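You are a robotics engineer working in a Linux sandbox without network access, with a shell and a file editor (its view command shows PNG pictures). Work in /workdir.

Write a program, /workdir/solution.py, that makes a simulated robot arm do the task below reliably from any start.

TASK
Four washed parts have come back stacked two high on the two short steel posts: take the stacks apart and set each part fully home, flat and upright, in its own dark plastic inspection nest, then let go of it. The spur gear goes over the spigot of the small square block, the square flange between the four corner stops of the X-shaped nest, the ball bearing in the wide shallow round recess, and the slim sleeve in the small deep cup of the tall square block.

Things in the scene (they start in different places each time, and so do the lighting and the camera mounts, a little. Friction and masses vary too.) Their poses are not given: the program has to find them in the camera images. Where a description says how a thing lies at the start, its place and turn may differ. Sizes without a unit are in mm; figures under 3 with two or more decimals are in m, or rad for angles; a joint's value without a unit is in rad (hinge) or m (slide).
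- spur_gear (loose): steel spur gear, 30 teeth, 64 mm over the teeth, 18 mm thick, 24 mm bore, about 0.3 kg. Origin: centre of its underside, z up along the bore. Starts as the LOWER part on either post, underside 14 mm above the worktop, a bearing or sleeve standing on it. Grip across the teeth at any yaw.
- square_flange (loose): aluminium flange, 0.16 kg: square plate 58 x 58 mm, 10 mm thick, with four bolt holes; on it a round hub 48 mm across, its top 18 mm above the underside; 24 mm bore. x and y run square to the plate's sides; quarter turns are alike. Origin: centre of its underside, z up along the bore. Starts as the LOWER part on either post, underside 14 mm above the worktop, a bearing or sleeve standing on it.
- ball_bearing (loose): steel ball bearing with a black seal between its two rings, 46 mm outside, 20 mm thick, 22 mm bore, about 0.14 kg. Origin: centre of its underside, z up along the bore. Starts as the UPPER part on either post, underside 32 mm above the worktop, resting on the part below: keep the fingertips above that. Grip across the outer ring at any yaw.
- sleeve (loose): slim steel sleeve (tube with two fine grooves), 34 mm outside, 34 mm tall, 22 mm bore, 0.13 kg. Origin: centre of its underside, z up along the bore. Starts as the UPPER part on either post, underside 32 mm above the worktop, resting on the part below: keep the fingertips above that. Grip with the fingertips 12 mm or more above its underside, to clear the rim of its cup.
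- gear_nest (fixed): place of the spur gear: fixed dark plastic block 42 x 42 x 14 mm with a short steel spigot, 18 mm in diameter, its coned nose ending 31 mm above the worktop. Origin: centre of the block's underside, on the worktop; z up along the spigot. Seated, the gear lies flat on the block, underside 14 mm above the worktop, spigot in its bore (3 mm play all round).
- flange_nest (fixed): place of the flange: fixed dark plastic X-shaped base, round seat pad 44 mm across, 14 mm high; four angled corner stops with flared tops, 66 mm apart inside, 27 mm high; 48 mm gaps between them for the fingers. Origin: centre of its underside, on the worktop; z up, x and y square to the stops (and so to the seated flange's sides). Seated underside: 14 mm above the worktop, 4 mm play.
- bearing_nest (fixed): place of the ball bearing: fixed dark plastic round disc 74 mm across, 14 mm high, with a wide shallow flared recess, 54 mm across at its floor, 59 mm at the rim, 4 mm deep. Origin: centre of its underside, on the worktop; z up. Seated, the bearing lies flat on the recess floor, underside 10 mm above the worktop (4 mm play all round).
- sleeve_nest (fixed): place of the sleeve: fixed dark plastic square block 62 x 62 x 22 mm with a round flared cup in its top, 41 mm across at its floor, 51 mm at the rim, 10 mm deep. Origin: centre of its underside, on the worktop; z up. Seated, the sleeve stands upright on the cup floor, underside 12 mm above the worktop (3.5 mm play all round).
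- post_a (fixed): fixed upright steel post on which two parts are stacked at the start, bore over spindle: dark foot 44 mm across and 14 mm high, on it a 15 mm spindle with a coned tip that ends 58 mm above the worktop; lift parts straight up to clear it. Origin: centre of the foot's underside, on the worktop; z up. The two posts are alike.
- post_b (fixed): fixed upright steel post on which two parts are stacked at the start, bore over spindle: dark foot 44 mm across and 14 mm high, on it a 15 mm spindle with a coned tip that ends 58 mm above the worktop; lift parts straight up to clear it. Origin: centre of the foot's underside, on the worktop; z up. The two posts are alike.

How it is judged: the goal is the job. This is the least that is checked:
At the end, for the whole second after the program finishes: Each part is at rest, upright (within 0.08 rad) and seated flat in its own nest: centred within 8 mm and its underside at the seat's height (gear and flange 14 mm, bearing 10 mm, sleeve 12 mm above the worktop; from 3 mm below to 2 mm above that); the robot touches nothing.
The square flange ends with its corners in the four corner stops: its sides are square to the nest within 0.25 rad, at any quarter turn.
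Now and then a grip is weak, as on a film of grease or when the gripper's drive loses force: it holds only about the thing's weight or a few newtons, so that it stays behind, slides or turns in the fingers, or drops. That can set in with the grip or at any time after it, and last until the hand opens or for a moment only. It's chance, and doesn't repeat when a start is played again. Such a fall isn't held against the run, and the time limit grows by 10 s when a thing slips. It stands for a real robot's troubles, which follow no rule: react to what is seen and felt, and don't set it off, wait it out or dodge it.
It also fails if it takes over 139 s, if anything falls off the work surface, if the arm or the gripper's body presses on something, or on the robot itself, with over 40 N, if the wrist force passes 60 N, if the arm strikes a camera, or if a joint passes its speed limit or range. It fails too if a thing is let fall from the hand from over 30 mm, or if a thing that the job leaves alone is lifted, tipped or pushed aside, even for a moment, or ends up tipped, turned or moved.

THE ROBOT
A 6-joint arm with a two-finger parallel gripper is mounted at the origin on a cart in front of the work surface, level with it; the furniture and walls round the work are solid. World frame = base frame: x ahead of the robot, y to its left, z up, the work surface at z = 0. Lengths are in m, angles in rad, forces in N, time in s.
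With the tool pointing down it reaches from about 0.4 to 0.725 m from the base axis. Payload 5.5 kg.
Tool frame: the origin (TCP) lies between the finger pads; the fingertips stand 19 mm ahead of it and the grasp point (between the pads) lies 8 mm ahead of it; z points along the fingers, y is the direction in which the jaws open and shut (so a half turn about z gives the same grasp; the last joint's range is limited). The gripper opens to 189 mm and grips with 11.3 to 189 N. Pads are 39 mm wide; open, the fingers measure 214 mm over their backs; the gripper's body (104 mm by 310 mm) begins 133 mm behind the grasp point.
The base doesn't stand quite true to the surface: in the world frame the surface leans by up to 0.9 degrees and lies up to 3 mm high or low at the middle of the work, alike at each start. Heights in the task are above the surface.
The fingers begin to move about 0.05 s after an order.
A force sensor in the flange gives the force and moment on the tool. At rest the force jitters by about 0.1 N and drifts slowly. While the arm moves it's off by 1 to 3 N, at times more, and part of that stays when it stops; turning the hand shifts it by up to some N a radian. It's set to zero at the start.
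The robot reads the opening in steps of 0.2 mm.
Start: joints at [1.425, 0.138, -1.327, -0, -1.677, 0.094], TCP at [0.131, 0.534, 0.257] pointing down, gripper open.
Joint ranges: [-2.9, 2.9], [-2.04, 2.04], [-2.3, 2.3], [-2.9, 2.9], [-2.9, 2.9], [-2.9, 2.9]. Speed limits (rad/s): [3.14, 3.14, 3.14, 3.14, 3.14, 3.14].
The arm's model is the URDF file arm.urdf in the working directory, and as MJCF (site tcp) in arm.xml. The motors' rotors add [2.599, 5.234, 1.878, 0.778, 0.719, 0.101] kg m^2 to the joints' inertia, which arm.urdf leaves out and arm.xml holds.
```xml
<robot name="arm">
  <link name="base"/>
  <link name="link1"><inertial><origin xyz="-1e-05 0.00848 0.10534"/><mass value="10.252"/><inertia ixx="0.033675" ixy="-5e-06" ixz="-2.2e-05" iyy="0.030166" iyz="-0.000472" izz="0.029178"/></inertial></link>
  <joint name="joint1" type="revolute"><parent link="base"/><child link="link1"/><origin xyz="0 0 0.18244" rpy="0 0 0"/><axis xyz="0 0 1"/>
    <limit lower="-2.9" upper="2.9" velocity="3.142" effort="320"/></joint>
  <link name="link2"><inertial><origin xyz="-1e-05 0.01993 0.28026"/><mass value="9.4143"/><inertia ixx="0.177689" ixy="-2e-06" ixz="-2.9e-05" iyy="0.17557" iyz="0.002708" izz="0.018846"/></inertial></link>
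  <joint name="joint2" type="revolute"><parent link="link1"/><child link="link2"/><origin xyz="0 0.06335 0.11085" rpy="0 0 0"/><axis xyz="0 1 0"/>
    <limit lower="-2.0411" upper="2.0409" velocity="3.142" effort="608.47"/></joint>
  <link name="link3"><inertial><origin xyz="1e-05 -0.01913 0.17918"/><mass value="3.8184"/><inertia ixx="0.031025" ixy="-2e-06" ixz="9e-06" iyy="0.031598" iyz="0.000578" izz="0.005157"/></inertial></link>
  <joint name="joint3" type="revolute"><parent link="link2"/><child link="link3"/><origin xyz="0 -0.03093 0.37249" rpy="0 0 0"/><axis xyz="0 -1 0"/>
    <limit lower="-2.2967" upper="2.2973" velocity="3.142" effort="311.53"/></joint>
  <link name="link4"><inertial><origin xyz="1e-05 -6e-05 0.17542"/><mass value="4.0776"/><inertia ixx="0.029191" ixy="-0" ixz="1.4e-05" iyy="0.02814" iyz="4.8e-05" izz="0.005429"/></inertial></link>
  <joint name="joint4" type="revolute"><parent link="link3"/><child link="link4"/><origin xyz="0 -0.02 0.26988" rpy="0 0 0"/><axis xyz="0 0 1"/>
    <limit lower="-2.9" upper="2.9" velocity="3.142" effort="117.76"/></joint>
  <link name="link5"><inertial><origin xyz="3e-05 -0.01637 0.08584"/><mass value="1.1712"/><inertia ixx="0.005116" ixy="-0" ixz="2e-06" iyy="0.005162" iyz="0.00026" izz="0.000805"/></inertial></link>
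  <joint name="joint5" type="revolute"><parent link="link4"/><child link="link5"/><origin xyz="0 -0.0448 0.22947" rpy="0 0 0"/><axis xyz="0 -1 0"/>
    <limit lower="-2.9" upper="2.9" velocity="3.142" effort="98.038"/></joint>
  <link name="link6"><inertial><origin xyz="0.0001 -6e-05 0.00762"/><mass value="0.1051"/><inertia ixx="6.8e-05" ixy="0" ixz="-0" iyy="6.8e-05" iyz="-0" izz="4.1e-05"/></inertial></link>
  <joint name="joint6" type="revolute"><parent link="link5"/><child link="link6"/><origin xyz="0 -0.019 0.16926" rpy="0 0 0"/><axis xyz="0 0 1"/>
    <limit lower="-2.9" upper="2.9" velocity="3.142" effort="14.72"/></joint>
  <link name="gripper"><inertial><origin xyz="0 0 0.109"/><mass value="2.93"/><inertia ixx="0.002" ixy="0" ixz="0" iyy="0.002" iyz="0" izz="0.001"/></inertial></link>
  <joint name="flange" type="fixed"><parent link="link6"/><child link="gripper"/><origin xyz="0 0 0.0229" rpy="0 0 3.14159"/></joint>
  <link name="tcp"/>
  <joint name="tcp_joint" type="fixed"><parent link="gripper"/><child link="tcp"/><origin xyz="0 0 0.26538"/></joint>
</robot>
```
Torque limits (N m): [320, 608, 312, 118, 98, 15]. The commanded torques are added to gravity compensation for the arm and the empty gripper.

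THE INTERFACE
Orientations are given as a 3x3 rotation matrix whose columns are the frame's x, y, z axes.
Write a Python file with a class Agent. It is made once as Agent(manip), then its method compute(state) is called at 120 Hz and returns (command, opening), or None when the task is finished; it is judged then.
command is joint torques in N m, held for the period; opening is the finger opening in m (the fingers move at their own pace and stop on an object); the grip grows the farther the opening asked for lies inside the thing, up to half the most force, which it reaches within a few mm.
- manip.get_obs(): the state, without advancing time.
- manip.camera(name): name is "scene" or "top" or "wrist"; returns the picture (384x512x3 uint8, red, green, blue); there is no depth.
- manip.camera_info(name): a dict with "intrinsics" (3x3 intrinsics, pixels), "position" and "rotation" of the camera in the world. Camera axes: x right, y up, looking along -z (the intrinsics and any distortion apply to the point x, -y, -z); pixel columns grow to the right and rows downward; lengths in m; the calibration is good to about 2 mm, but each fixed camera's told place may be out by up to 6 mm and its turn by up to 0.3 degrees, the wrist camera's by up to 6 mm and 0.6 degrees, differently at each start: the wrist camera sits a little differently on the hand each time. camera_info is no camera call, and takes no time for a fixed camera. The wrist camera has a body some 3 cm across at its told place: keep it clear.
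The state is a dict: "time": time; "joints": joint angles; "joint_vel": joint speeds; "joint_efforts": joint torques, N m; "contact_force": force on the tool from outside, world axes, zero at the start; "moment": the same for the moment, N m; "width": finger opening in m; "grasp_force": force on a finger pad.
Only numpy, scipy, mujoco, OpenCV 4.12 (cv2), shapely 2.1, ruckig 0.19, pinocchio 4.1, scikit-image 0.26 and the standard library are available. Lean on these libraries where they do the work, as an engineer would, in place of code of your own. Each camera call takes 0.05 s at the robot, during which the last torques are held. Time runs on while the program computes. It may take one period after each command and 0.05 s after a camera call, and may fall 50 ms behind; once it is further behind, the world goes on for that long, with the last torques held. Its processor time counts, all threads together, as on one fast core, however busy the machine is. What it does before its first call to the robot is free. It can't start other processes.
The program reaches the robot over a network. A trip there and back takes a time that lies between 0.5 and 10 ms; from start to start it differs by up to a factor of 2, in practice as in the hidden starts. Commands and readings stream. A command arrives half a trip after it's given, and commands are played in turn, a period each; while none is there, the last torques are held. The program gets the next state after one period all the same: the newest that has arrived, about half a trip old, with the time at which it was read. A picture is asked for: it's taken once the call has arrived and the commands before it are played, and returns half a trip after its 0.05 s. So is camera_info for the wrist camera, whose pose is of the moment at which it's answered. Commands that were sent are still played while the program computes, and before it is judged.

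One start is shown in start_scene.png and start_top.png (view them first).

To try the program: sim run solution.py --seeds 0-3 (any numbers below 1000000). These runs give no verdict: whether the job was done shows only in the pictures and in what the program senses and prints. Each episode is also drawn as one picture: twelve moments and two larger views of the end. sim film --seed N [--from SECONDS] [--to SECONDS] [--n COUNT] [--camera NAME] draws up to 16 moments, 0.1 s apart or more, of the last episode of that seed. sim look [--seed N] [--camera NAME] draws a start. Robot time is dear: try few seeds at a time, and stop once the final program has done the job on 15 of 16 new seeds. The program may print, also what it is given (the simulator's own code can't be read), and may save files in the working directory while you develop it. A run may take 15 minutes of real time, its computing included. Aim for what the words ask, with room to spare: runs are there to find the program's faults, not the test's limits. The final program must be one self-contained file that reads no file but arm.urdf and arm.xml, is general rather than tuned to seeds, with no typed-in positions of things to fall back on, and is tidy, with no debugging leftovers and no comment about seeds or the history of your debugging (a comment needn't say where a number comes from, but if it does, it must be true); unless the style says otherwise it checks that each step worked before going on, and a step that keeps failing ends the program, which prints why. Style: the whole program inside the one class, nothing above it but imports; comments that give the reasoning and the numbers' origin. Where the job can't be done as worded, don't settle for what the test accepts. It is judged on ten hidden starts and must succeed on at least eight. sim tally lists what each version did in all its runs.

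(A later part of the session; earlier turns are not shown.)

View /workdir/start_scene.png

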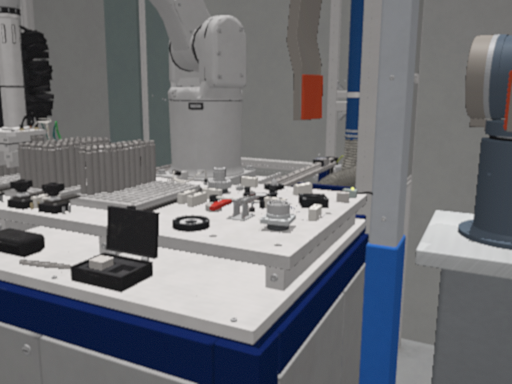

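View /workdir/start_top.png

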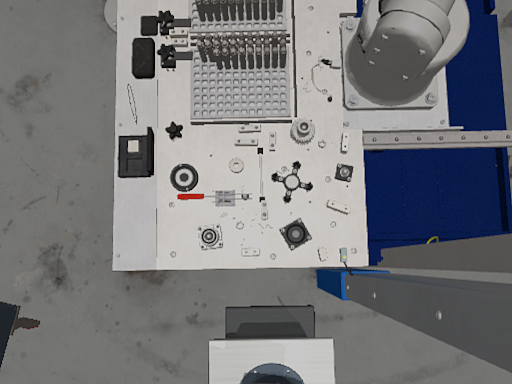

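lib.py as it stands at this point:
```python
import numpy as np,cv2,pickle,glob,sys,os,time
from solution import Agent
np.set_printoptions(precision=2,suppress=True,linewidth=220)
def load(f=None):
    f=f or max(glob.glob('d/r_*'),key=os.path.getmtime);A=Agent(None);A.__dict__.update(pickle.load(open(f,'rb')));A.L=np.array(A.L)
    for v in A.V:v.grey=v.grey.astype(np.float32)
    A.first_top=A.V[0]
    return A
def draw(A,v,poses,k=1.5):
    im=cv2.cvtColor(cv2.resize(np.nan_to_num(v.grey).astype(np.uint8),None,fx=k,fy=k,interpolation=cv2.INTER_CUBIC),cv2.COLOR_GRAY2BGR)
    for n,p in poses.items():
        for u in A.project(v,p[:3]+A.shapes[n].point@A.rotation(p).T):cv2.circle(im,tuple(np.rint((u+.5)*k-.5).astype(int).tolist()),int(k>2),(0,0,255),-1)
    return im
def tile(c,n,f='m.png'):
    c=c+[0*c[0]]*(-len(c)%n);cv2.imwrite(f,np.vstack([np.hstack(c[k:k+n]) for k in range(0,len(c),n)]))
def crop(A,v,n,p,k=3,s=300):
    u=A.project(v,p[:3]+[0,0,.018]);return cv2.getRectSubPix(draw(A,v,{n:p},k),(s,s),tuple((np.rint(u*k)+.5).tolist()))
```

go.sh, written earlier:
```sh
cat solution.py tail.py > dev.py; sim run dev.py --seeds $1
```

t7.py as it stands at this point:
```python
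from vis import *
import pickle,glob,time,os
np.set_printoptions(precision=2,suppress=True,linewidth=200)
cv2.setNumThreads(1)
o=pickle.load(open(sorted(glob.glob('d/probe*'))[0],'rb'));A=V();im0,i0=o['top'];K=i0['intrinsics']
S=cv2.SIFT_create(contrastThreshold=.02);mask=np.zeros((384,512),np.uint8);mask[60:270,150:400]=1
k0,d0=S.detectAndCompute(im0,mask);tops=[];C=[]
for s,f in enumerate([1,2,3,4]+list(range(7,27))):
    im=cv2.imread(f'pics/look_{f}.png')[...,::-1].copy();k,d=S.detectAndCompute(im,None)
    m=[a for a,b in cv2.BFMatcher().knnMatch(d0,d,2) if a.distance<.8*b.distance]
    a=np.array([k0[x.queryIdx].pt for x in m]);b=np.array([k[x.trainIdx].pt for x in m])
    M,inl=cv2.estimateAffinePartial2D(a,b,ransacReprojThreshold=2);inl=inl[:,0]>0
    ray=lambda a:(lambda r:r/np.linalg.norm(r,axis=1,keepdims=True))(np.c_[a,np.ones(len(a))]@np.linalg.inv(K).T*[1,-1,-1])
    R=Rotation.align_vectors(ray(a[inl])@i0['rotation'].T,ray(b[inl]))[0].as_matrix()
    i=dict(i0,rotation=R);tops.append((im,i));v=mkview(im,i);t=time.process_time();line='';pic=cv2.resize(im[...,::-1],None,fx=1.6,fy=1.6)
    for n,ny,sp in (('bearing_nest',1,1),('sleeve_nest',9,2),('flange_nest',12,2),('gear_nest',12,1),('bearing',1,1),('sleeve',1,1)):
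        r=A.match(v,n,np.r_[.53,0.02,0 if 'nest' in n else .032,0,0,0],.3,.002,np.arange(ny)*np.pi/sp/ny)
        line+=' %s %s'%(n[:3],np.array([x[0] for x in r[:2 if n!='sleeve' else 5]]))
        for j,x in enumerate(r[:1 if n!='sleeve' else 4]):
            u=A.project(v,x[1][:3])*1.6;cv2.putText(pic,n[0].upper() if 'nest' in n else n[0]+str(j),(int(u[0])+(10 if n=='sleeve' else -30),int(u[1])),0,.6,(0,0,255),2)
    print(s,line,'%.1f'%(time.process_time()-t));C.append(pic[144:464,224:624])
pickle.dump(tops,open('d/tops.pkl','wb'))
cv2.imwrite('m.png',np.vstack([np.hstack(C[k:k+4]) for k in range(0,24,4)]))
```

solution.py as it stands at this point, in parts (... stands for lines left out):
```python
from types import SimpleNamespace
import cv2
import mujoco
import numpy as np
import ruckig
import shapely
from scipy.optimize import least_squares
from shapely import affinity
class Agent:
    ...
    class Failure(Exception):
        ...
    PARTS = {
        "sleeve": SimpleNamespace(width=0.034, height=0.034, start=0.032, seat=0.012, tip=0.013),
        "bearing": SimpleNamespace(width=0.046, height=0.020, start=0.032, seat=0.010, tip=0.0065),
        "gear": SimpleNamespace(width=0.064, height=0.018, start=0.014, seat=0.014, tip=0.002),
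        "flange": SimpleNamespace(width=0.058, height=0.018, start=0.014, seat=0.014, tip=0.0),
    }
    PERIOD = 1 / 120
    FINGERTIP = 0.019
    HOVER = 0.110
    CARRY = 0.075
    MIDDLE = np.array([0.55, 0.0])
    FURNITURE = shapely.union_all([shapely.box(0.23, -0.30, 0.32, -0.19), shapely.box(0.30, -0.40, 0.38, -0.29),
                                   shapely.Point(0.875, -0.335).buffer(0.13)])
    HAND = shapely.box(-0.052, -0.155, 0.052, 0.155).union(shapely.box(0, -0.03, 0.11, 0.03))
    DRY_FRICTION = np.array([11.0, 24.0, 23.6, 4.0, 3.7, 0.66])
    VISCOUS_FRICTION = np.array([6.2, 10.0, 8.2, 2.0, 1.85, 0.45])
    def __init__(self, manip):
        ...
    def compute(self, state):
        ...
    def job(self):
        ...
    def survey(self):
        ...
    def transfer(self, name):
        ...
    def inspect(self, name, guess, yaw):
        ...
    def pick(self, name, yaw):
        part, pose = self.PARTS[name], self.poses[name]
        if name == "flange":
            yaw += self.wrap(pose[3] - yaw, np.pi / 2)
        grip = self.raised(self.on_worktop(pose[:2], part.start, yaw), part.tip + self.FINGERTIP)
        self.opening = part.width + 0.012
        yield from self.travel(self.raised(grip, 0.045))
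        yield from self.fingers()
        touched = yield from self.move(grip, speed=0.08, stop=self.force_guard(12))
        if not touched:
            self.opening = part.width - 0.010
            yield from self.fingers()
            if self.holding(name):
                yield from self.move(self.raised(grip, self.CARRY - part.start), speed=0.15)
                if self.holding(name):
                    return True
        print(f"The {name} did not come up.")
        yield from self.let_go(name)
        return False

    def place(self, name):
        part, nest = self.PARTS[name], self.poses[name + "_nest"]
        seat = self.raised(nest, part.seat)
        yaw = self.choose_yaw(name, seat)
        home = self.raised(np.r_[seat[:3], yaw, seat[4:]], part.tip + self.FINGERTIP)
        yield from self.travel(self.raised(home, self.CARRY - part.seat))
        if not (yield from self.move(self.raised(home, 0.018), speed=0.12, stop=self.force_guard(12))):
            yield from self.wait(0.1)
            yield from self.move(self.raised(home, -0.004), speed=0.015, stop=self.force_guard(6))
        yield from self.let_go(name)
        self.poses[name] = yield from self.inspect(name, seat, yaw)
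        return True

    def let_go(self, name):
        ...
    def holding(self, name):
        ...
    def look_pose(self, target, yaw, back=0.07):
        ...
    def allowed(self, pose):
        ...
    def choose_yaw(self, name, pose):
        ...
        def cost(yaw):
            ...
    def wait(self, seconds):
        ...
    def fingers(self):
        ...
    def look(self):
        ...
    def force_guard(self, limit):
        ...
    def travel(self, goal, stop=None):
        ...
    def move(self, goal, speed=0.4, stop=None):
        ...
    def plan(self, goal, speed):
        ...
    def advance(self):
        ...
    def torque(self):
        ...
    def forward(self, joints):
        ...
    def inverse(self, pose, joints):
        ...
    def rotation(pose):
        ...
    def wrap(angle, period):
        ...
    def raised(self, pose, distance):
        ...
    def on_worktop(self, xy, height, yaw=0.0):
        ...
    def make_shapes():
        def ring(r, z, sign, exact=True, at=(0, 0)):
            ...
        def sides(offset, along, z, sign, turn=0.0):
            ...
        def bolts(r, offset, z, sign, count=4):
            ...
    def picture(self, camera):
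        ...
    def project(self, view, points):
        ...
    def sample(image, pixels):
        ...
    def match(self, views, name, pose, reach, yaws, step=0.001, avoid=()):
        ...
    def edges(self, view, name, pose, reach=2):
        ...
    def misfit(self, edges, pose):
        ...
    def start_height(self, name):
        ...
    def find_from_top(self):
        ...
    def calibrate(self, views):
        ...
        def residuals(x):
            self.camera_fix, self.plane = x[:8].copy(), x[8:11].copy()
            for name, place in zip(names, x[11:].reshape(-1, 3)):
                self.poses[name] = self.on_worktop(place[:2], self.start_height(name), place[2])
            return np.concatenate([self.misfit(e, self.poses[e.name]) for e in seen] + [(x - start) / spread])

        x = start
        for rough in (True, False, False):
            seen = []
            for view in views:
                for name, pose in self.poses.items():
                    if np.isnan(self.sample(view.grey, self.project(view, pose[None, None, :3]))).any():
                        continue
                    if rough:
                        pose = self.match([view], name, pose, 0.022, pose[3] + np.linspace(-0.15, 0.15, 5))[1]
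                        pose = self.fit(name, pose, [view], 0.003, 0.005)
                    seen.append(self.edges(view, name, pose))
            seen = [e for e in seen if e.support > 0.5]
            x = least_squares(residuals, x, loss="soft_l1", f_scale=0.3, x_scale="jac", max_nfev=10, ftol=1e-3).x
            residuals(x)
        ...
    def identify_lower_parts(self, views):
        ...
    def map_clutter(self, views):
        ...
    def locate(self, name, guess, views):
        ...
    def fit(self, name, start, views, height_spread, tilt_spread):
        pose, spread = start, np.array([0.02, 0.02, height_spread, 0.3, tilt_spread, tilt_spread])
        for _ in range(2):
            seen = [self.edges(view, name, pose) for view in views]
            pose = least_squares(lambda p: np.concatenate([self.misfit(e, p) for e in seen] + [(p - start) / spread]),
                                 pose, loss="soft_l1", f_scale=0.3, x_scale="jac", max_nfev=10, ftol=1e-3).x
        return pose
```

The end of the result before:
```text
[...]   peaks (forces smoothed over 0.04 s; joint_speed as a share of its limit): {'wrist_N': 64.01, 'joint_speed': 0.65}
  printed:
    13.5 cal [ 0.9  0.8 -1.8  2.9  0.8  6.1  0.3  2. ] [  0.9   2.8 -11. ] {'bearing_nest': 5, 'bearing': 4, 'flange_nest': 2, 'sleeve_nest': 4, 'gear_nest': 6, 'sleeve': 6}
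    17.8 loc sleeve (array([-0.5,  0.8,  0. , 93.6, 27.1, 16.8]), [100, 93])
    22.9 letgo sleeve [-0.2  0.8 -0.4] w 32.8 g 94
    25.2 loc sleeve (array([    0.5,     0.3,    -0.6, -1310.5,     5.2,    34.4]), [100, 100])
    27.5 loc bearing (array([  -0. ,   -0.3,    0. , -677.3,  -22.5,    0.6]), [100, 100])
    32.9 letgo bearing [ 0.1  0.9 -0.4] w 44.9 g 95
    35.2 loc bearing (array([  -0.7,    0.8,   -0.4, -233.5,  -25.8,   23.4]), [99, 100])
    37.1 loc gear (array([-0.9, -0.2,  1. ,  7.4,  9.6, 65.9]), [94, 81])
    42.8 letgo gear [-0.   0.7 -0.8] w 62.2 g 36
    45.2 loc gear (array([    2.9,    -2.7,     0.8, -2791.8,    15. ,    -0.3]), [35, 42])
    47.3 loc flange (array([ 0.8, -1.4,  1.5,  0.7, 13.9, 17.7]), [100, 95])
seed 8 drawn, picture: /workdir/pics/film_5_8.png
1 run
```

```bash
cd /workdir; sim film --seed 8 --from 50.3 --to 51.46 --n 6 --camera scene
```

View /workdir/pics/film_5_8.png

```text
picture: /workdir/pics/part_0_8.png
```

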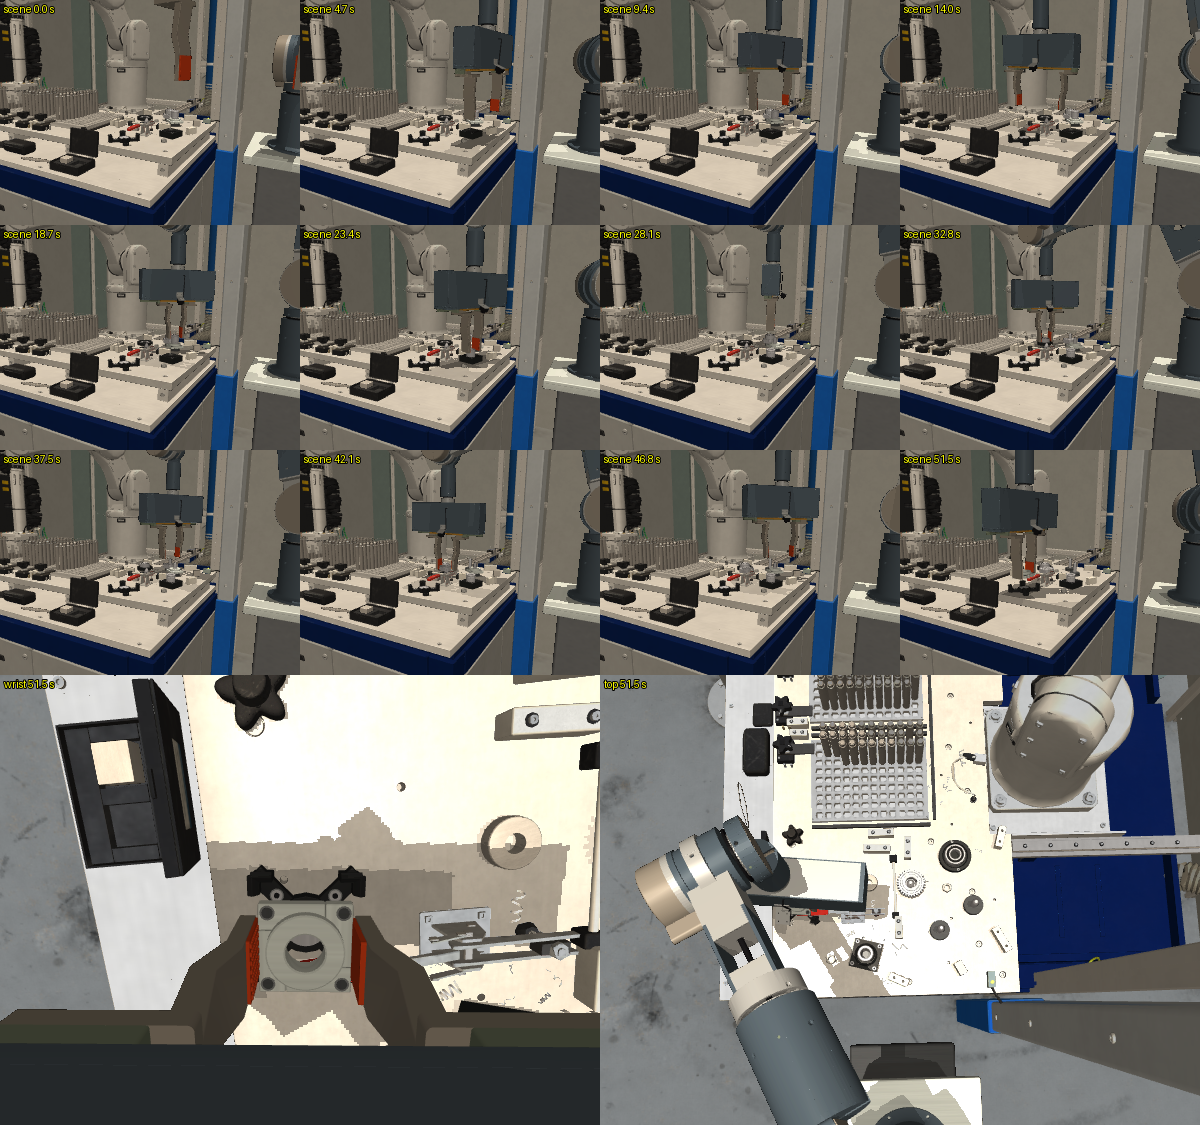

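```bash
cd /workdir; ls -lt d | head -4; sim film --seed 8 --from 50.9 --to 51.46 --n 6 --camera scene; python3 -c "
from lib import *
A=load()
for r in A.L[-20:]:print('%.2f'%r[0],r[1:4]*1e3,r[7:10]*1e3,r[10:15])
"
```

View /workdir/pics/part_0_8.png

```text
total 27000
-rw-r--r-- 1 agent agent  3929728 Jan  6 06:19 r_25058872.pkl
-rw-r--r-- 1 agent agent 14160183 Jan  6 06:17 tops.pkl
-rw-r--r-- 1 agent agent  6002390 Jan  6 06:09 sv_76032791.pkl
picture: /workdir/pics/part_1_8.png
13.31 [578.  50. 110.] [578.02  49.86 110.03] [ 7.17 14.05 -0.03  0.19  0.  ]
13.32 [578.  50. 110.] [578.02  49.88 110.03] [ 7.46 15.59 -0.86  0.19  0.  ]
13.32 [578.  50. 110.] [578.02  49.87 110.03] [ 8.35 15.57 -0.63  0.19  0.  ]
13.33 [578.  50. 110.] [578.02  49.85 110.03] [ 7.85 14.07 -0.69  0.19  0.  ]
13.34 [578.  50. 110.] [578.02  49.85 110.03] [ 7.54 13.26 -0.47  0.19  0.  ]
13.35 [578.  50. 110.] [578.03  49.86 110.03] [ 8.23 13.87 -0.29  0.19  0.  ]
13.36 [578.  50. 110.] [578.02  49.87 110.03] [ 8.11 14.78 -0.43  0.19  0.  ]
13.37 [578.  50. 110.] [578.01  49.87 110.03] [ 7.28 14.89 -0.29  0.19  0.  ]
13.38 [578.  50. 110.] [578.02  49.86 110.03] [ 7.74 14.2  -0.56  0.19  0.  ]
13.38 [578.  50. 110.] [578.02  49.85 110.03] [ 8.06 13.54 -0.36  0.19  0.  ]
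13.39 [578.  50. 110.] [578.02  49.86 110.03] [ 7.74 13.7  -0.13  0.19  0.  ]
13.40 [578.  50. 110.] [578.02  49.87 110.03] [ 7.76 14.23 -0.4   0.19  0.  ]
13.41 [578.  50. 110.] [578.02  49.87 110.03] [ 7.77 14.39 -0.19  0.19  0.  ]
13.42 [578.  50. 110.] [578.02  49.86 110.03] [ 7.91 14.06 -0.38  0.19  0.  ]
13.43 [578.  50. 110.] [578.02  49.86 110.03] [ 7.61 13.95 -0.53  0.19  0.  ]
13.43 [578.  50. 110.] [578.02  49.86 110.03] [ 8.07 13.87 -0.24  0.19  0.  ]
13.44 [578.  50. 110.] [578.02  49.86 110.03] [ 7.9  14.35 -0.21  0.19  0.  ]
13.45 [578.  50. 110.] [578.02  49.87 110.03] [ 8.01 14.19 -0.45  0.19  0.  ]
13.46 [578.  50. 110.] [578.02  49.86 110.03] [ 7.72 14.31 -0.58  0.19  0.  ]
13.47 [578.  50. 110.] [578.02  49.86 110.03] [ 7.8  13.9  -0.64  0.19  0.  ]
```

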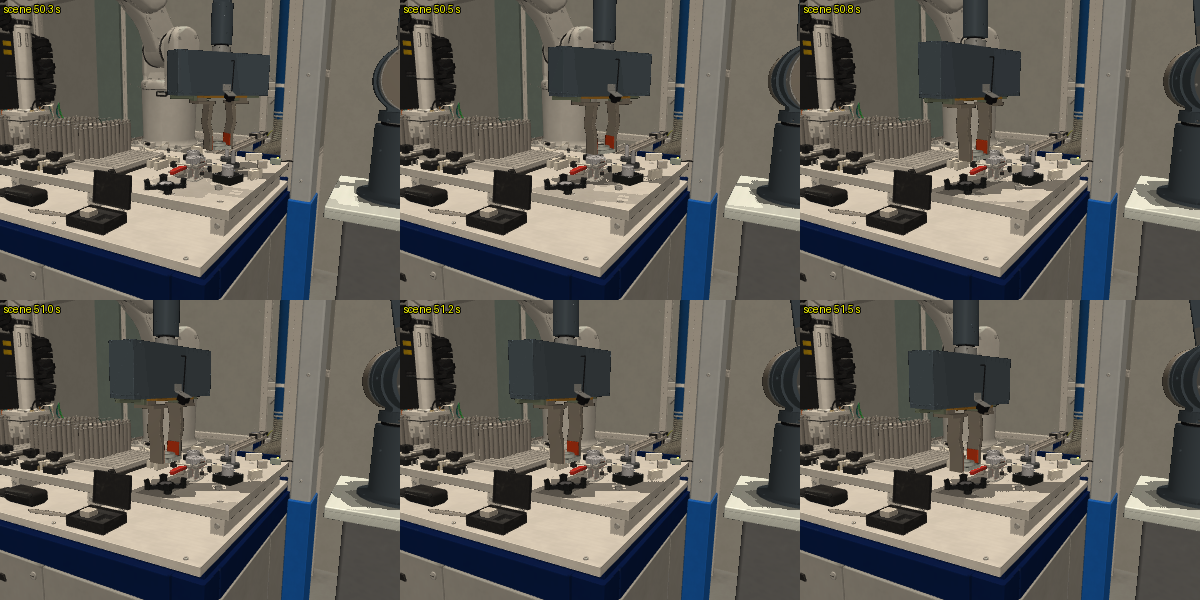

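```bash
cd /workdir; time (for s in $(seq 24 119); do sim look --seed $s --camera top ; done | tail -1); cat > t8.py <<'E'
from lib import *
from types import SimpleNamespace as NS
from scipy.spatial.transform import Rotation
import shapely
from shapely import affinity
o=pickle.load(open(sorted(glob.glob('d/probe*'))[0],'rb'));im0,i0=o['top'];K=i0['intrinsics']
S=cv2.SIFT_create(contrastThreshold=.02);mask=np.zeros((384,512),np.uint8);mask[60:270,150:400]=1
k0,d0=S.detectAndCompute(im0,mask);C=[];ALL=[]
for s,f in enumerate([1,2,3,4]+list(range(7,123))):
    im=cv2.imread(f'pics/look_{f}.png')[...,::-1].copy();k,d=S.detectAndCompute(im,None)
    m=[a for a,b in cv2.BFMatcher().knnMatch(d0,d,2) if a.distance<.8*b.distance]
    a=np.array([k0[x.queryIdx].pt for x in m]);b=np.array([k[x.trainIdx].pt for x in m])
    M,inl=cv2.estimateAffinePartial2D(a,b,ransacReprojThreshold=2);inl=inl[:,0]>0
    ray=lambda a:(lambda r:r/np.linalg.norm(r,axis=1,keepdims=True))(np.c_[a,np.ones(len(a))]@np.linalg.inv(K).T*[1,-1,-1])
    R=Rotation.align_vectors(ray(a[inl])@i0['rotation'].T,ray(b[inl]))[0].as_matrix()
    A=Agent(None);A.first_top=NS(grey=cv2.cvtColor(im,cv2.COLOR_RGB2GRAY).astype(np.float32),wrist=False,**dict(i0,rotation=R));A.find_from_top()
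    f=im.astype(int);red=(f[...,0]-f[...,1]>45)&(mask>0);r=ray(np.argwhere(red)[:,::-1])@R.T;P=i0['position']+r*((.043-i0['position'][2])/r[:,2:])
    H=shapely.MultiPoint(P[:,:2]).convex_hull;out={};ALL.append(A.poses)
    for n,p in A.poses.items():
        rad=dict(gear_nest=.032,bearing_nest=.023,sleeve_nest=.017).get(n,.034)
        g=shapely.Point(p[:2]).buffer(rad) if n!='flange_nest' else affinity.translate(affinity.rotate(shapely.box(-.029,-.029,.029,.029),p[3],use_radians=True),*p[:2])
        if g.distance(H)<.004:out[n]=round(shapely.Point(p[:2]).distance(H)*1e3),round(g.distance(H)*1e3)
    if out:
        print(s,out,np.array(H.bounds)*1e3);c=cv2.resize(im[140:260,140:260,::-1],None,fx=2.5,fy=2.5,interpolation=cv2.INTER_CUBIC);cv2.putText(c,str(s),(5,20),0,.7,(255,0,0),2);C.append(c)
tile(C,5);pickle.dump(ALL,open('d/all.pkl','wb'))
P=np.array([p for a in ALL for p in a.values()]);print(P.min(0)*1e3,P.max(0)*1e3,np.hypot(P[:,0],P[:,1]).min(),np.hypot(P[:,0],P[:,1]).max())
E
python3 t8.py
```

View /workdir/m.png

```text
picture: /workdir/pics/look_122.png
8 {'flange_nest': (14, 0)} [509.08 171.36 524.66 236.43]
19 {'sleeve_nest': (7, 0)} [509.48 171.37 525.36 233.99]
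22 {'flange_nest': (33, 0)} [507.32 168.41 520.5  233.89]
26 {'sleeve_nest': (4, 0)} [507.58 172.87 522.8  238.03]
27 {'sleeve_nest': (7, 0)} [509.6  169.6  525.18 234.96]
39 {'gear_nest': (34, 2)} [509.59 171.98 520.47 234.79]
55 {'sleeve_nest': (19, 2)} [507.49 171.69 523.07 239.11]
58 {'bearing_nest': (9, 0)} [507.57 170.31 522.83 235.28]
59 {'gear_nest': (32, 0)} [509.36 169.68 520.32 234.61]
60 {'bearing_nest': (1, 0)} [504.38 174.61 519.64 240.2 ]
61 {'bearing_nest': (18, 0)} [506.11 171.99 521.7  239.84]
68 {'sleeve_nest': (16, 0)} [508.5  169.8  524.25 237.37]
73 {'gear_nest': (32, 0)} [511.38 169.96 522.02 237.41]
94 {'sleeve_nest': (7, 0)} [507.16 169.32 525.06 234.93]
99 {'flange_nest': (24, 0)} [508.96 170.68 524.2  233.52]
106 {'gear_nest': (23, 0)} [508.93 174.37 521.97 239.54]
[ 364. -214.    0.    0.    0.   -0.] [ 700.  264.   32. 3120.    0.   -0.] 0.4159326868617085 0.7123369988986955

real	3m51.673s
user	0m2.064s
sys	0m0.511s
```

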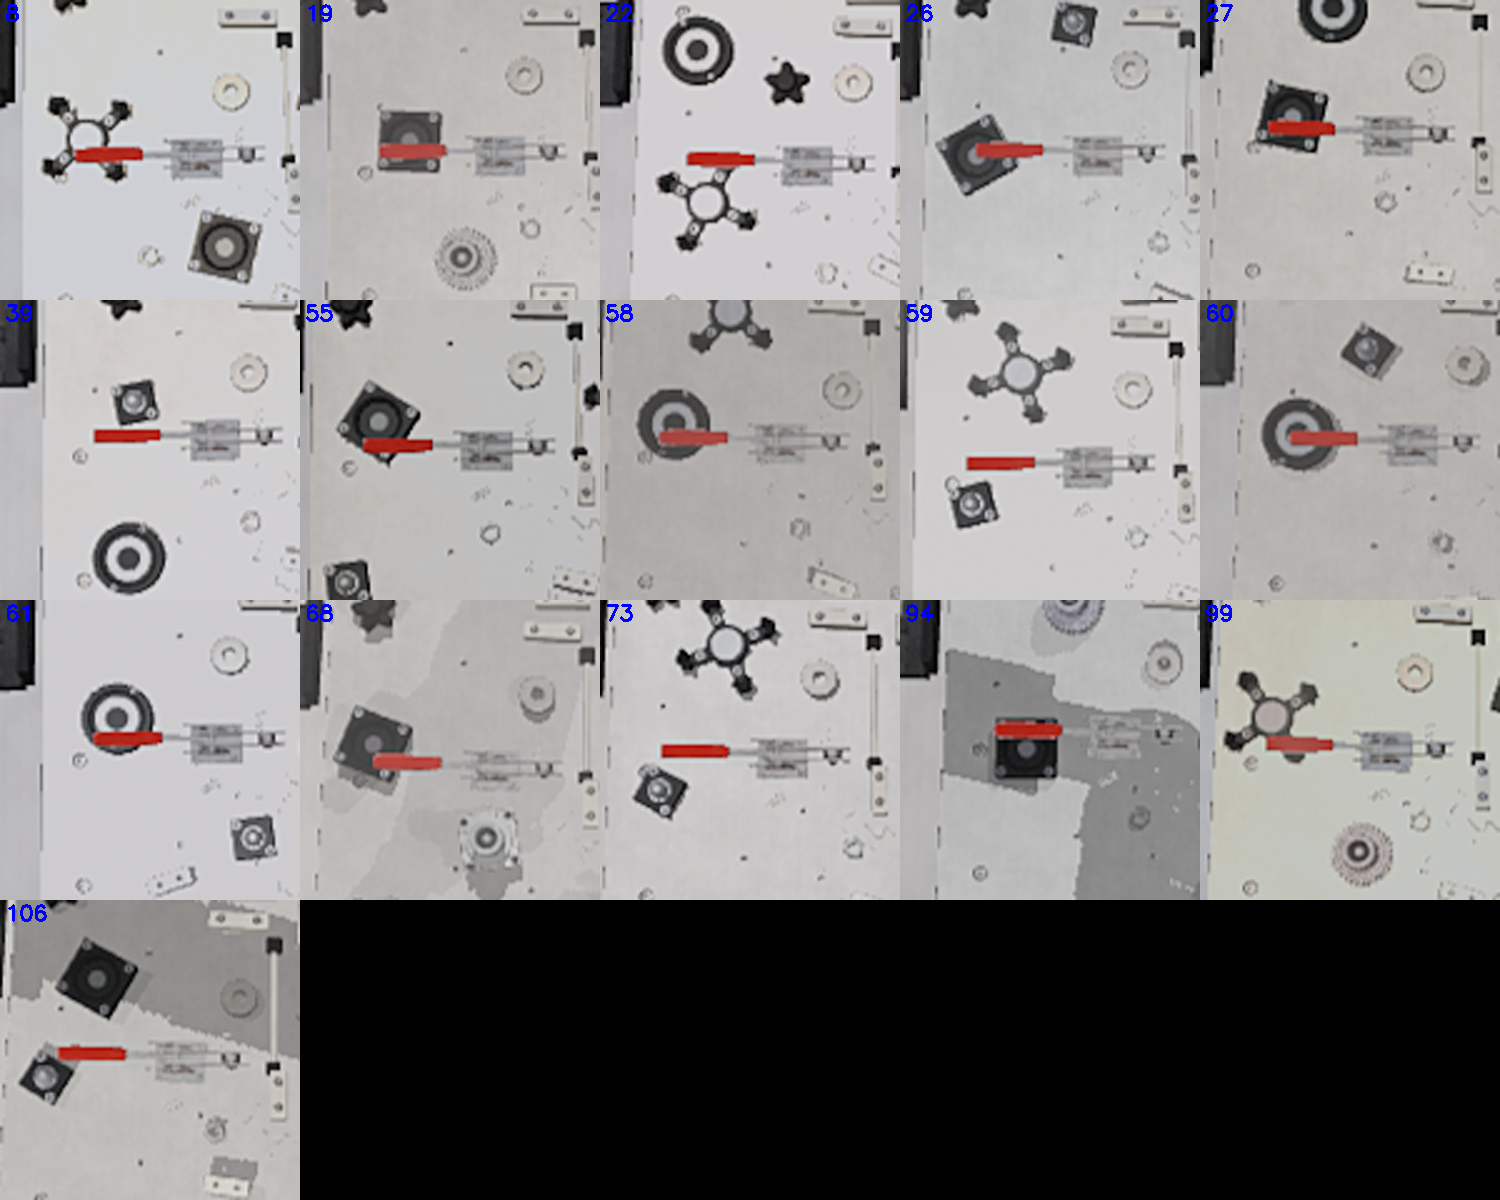

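```bash
cd /workdir; cat > t9.py <<'E'
from lib import *
from types import SimpleNamespace as NS
from scipy.optimize import least_squares
import shapely,itertools
from scipy.spatial.transform import Rotation
A=load();A.camera_fix=np.array([0.9,0.8,-1.8,2.9,0.8,6.1,0.3,2.])/1e3;A.plane=np.array([.9,2.8,-11])/1e3
o=pickle.load(open(glob.glob('d/sv*')[0],'rb'));V=[]
for im,i,*_ in o['w'][:2]+[o['scene']]:
    v=NS(wrist=len(V)<2,**i);f=cv2.resize(im.astype(np.float32),None,fx=4,fy=4);red=((f[...,0]-f[...,1])>(55 if v.wrist else 45)).astype(np.uint8)
    u=A.project(v,np.array([.512,.205,.042]))*4
    c=max(cv2.findContours(red,0,1)[0],key=lambda c:cv2.pointPolygonTest(c,tuple(u),True));v.c=(c[::3,0]+.5)/4-.5;v.im=im;v.u=u/4;V.append(v)
B=np.array(list(itertools.product((-1,1),repeat=3)))
box=lambda x:x[:3]+Rotation.from_euler('xz',x[6:8]).apply(B*x[3:6])
def f(x):
    return np.concatenate([shapely.distance(shapely.MultiPoint(A.project(v,box(x))+(not v.wrist)*x[8:]).convex_hull.exterior,shapely.points(v.c)) for v in V])
r=least_squares(f,[.512,.205,.042,.007,.033,.005,.1,0,0,0],x_scale='jac');print(r.x*1e3,abs(r.fun).mean(),A.on_worktop(r.x[:2],0)[2]*1e3);print(box(r.x)*1e3)
C=[]
for v in V:
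    im=cv2.resize(v.im[...,::-1],None,fx=6,fy=6,interpolation=cv2.INTER_CUBIC)
    for u in A.project(v,box(r.x))+(not v.wrist)*r.x[8:]:cv2.circle(im,tuple(int(a) for a in (u+.5)*6),2,(0,255,0),-1)
    C.append(cv2.getRectSubPix(im,(600,600),tuple(v.u*6)))
tile(C,3)
E
python3 t9.py
```

View /workdir/m.png

```text
[  514.92   199.11    46.49     7.25    33.97     2.3    -30.13    -0.95 -2273.46 -1904.91] 0.5052728143593781 -1.388488334523471
[[507.63 165.09  45.22]
 [507.63 165.23  49.82]
 [507.7  233.01  43.17]
 [507.7  233.15  47.77]
 [522.14 165.08  45.22]
 [522.14 165.22  49.82]
 [522.2  233.    43.17]
 [522.2  233.14  47.77]]
```

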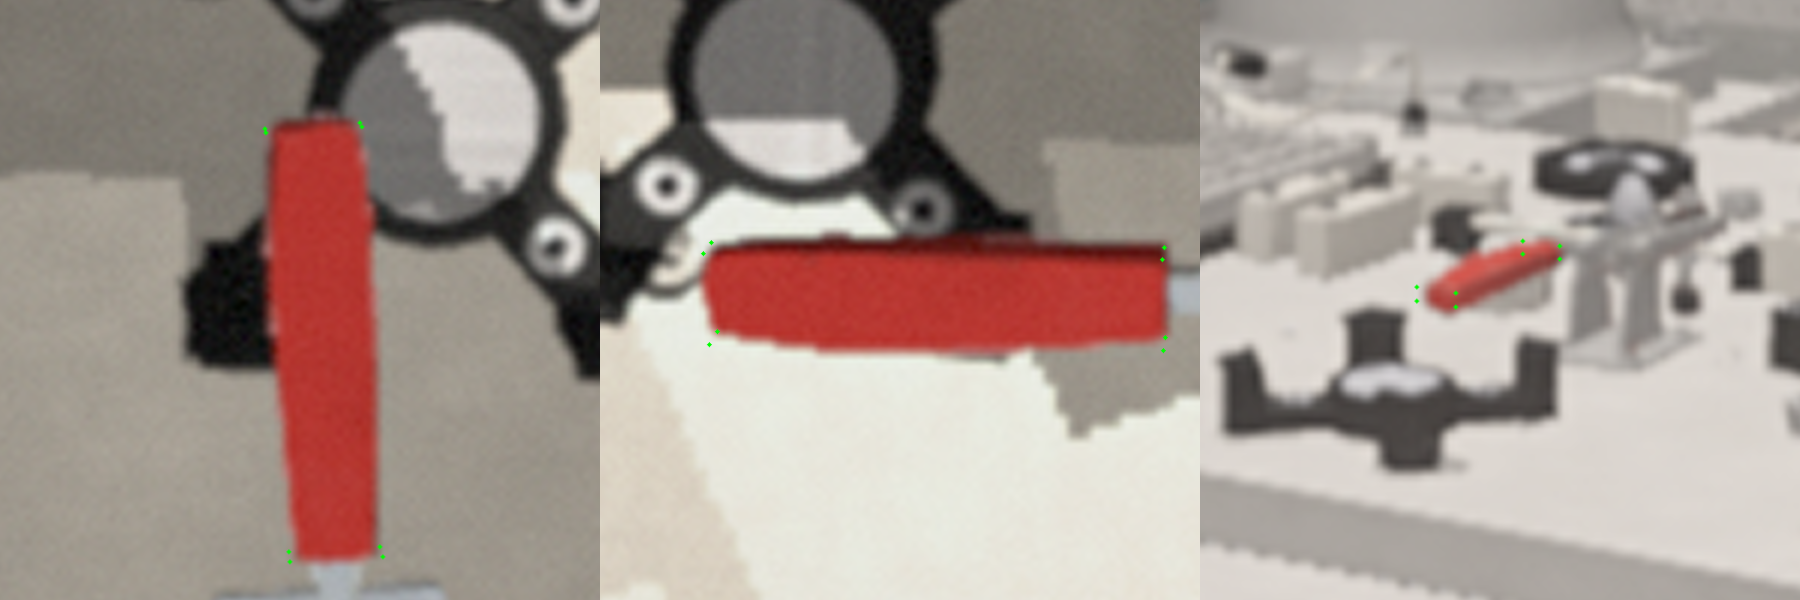

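```bash
cd /workdir; sed -i 's/speed=0.12, stop/speed=0.045, stop/; s/speed=0.08, stop/speed=0.045, stop/' solution.py; sh go.sh 0-3
```

```text
seed 0: ran (16.47 s, 2.46 s of it while the program computed)
  peaks (forces smoothed over 0.04 s; joint_speed as a share of its limit): {'wrist_N': 4.81, 'joint_speed': 0.62}
  printed:
    Stopped: the wrist camera does not confirm the flange_nest
    /workdir/d/r_24412424.pkl
seed 1: ran (15.57 s, 2.38 s of it while the program computed)
  peaks (forces smoothed over 0.04 s; joint_speed as a share of its limit): {'wrist_N': 5.02, 'joint_speed': 0.78}
  printed:
    Stopped: the wrist camera does not confirm the bearing_nest
    /workdir/d/r_24135680.pkl
seed 2: ran (16.12 s, 2.96 s of it while the program computed)
  peaks (forces smoothed over 0.04 s; joint_speed as a share of its limit): {'wrist_N': 4.96, 'joint_speed': 0.74}
  printed:
    Stopped: the wrist camera does not confirm the gear_nest
    /workdir/d/r_24886086.pkl
seed 3: ran (16.1 s, 2.83 s of it while the program computed)
  peaks (forces smoothed over 0.04 s; joint_speed as a share of its limit): {'wrist_N': 4.85, 'joint_speed': 0.65}
  printed:
    Stopped: the wrist camera does not confirm the sleeve_nest
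    /workdir/d/r_23725348.pkl
seed 0 drawn, picture: /workdir/pics/film_9_0.png
seed 1 drawn, picture: /workdir/pics/film_9_1.png
seed 2 drawn, picture: /workdir/pics/film_9_2.png
seed 3 drawn, picture: /workdir/pics/film_9_3.png
4 run
```

```bash
cd /workdir; python3 -c "
from lib import *
for f in (24135680,24886086,23725348,24412424):
  A=load('d/r_%d.pkl'%f);print(A.camera_fix*1e3,A.plane*1e3)
  print({n:(p-A.P0[n])[:2]*1e3 for n,p in A.poses.items()})
A.camera_fix*=0
tile([draw(A,v,A.P0,1.2) for v in A.V],3)
"
```

View /workdir/m.png

```text
[ 0.  0.  0.  0. -0.  0. -0. -0.] [ 0.  0. -0.]
{'bearing_nest': array([0., 0.]), 'bearing': array([0., 0.]), 'flange_nest': array([0., 0.]), 'sleeve_nest': array([0., 0.]), 'gear_nest': array([0., 0.]), 'sleeve': array([0., 0.])}
[-0.7   2.09  1.96  4.73  4.52  5.82  2.13  7.96] [ -0.42   2.74 -27.56]
{'bearing_nest': array([-8.08, -2.16]), 'bearing': array([-5.46, -1.38]), 'flange_nest': array([-5.74, -1.55]), 'sleeve_nest': array([-4.71, -0.38]), 'gear_nest': array([0., 0.]), 'sleeve': array([0., 0.])}
[-0.17 -0.11 -3.41  1.23 -1.03  0.04 -2.62  0.28] [  1.84  11.16 -14.44]
{'bearing_nest': array([0.42, 4.71]), 'bearing': array([0.01, 5.95]), 'flange_nest': array([0.1, 3.8]), 'sleeve_nest': array([-0., -0.]), 'gear_nest': array([-0.82,  6.08]), 'sleeve': array([-1.25,  3.02])}
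[-0.68  1.91 -0.04  1.02 -0.07  0.33 -0.02 -3.03] [ 0.16  0.09 -1.97]
{'bearing_nest': array([-5.39,  0.01]), 'bearing': array([-4.78,  0.6 ]), 'flange_nest': array([0., 0.]), 'sleeve_nest': array([0., 0.]), 'gear_nest': array([0., 0.]), 'sleeve': array([0., 0.])}
```

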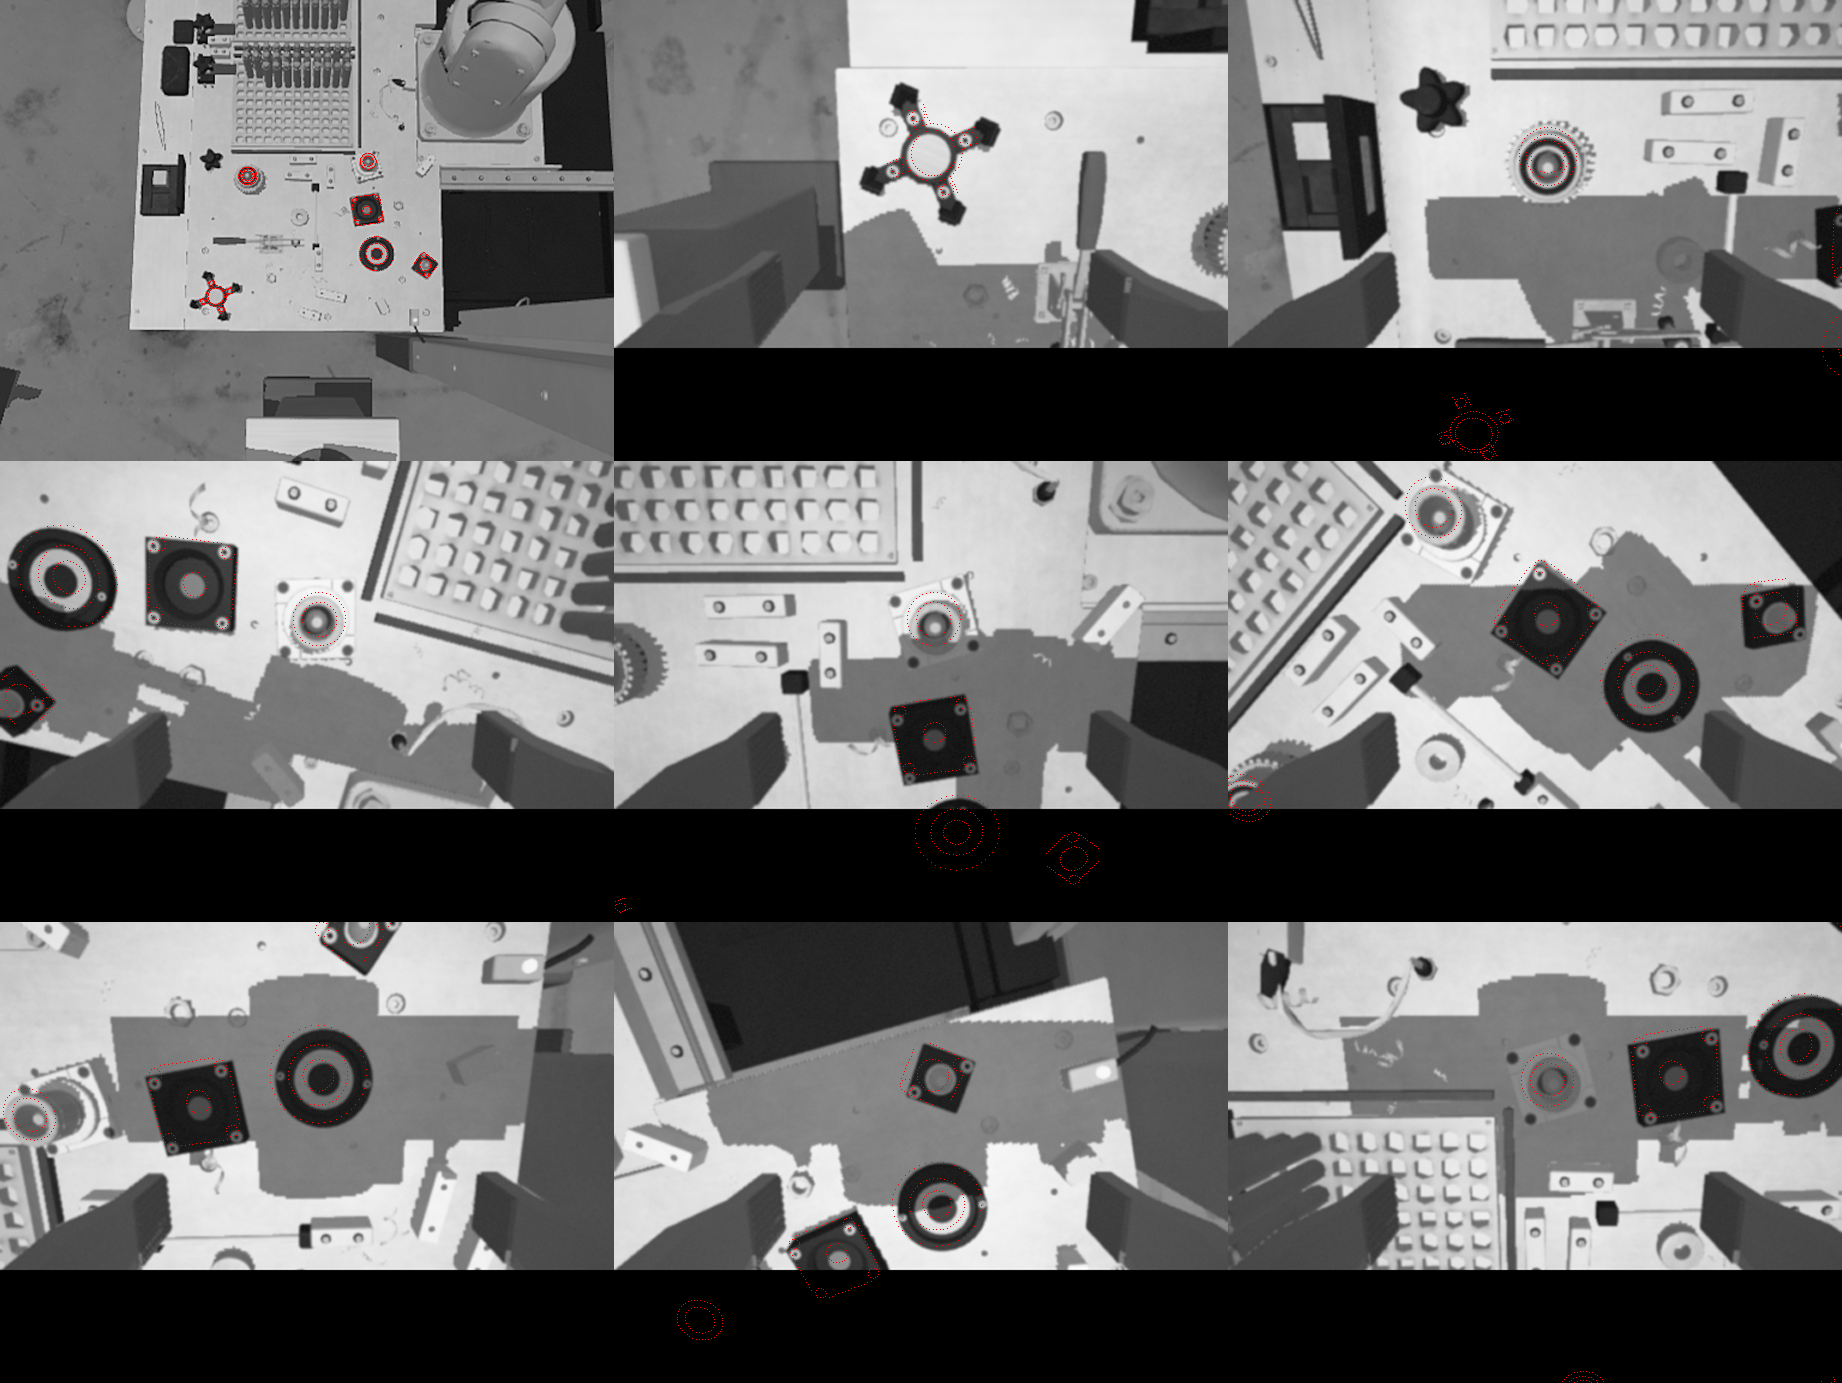

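```bash
cd /workdir; python3 - <<'E'
s=open('solution.py').read()
s=s.replace('''            x = least_squares(residuals, x, loss="soft_l1", f_scale=0.3, x_scale="jac", max_nfev=10, ftol=1e-3).x
''','''            for loss in ("linear", "soft_l1") if rough else ("soft_l1",):
                x = least_squares(residuals, x, loss=loss, f_scale=0.3, x_scale="jac", max_nfev=25, ftol=1e-3).x
''').replace("max_nfev=10","max_nfev=25")
open('solution.py','w').write(s)
E
cat > tc.py <<'E'
from lib import *
for f in sorted(glob.glob('d/r_*'),key=os.path.getmtime):
  A=load(f);A.camera_fix*=0;A.plane*=0;A.poses=dict(A.P0);V=A.V[1:9];t=time.process_time()
  seen=A.calibrate(V);print(f,'%.1f'%(time.process_time()-t),A.camera_fix*1e3,A.plane*1e3,[sum(e.name==n for e in seen) for n in A.poses],np.median(abs(np.concatenate([A.misfit(e,A.poses[e.name]) for e in seen]))).round(2),[round(x[0],2) for x in A.identify_lower_parts(V)])
E
python3 tc.py
```

```text
d/r_25058872.pkl 4.6 [ 0.92  0.89 -1.79  2.63  0.76  6.18  0.02  1.73] [  0.9    2.79 -10.81] [5, 4, 2, 5, 6, 6] 0.24 [0.34, 0.72]
d/r_24135680.pkl 3.5 [ 2.82  0.75 -0.37  6.07 -3.28 -3.06  2.72  6.91] [  0.17  -4.21 -18.66] [5, 6, 3, 5, 2, 1] 0.27 [0.28, 0.73]
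d/r_24886086.pkl 3.5 [-0.85  1.88  2.62  6.28  4.02  5.6   7.57 10.17] [ -0.44   0.7  -14.57] [2, 6, 5, 6, 2, 4] 0.22 [0.35, 0.71]
d/r_24412424.pkl 4.3 [-3.54  3.01 -1.43  1.53 -7.96 -4.28  1.03 -2.15] [  0.98  -2.95 -17.83] [5, 1, 1, 6, 4, 5] 0.24 [0.42, 0.69]
d/r_23725348.pkl 4.6 [-0.42 -0.48 -3.5   3.19 -1.7  -0.22  0.96  0.24] [  0.7    7.19 -12.87] [6, 3, 2, 1, 5, 3] 0.28 [0.41, 0.69]
```

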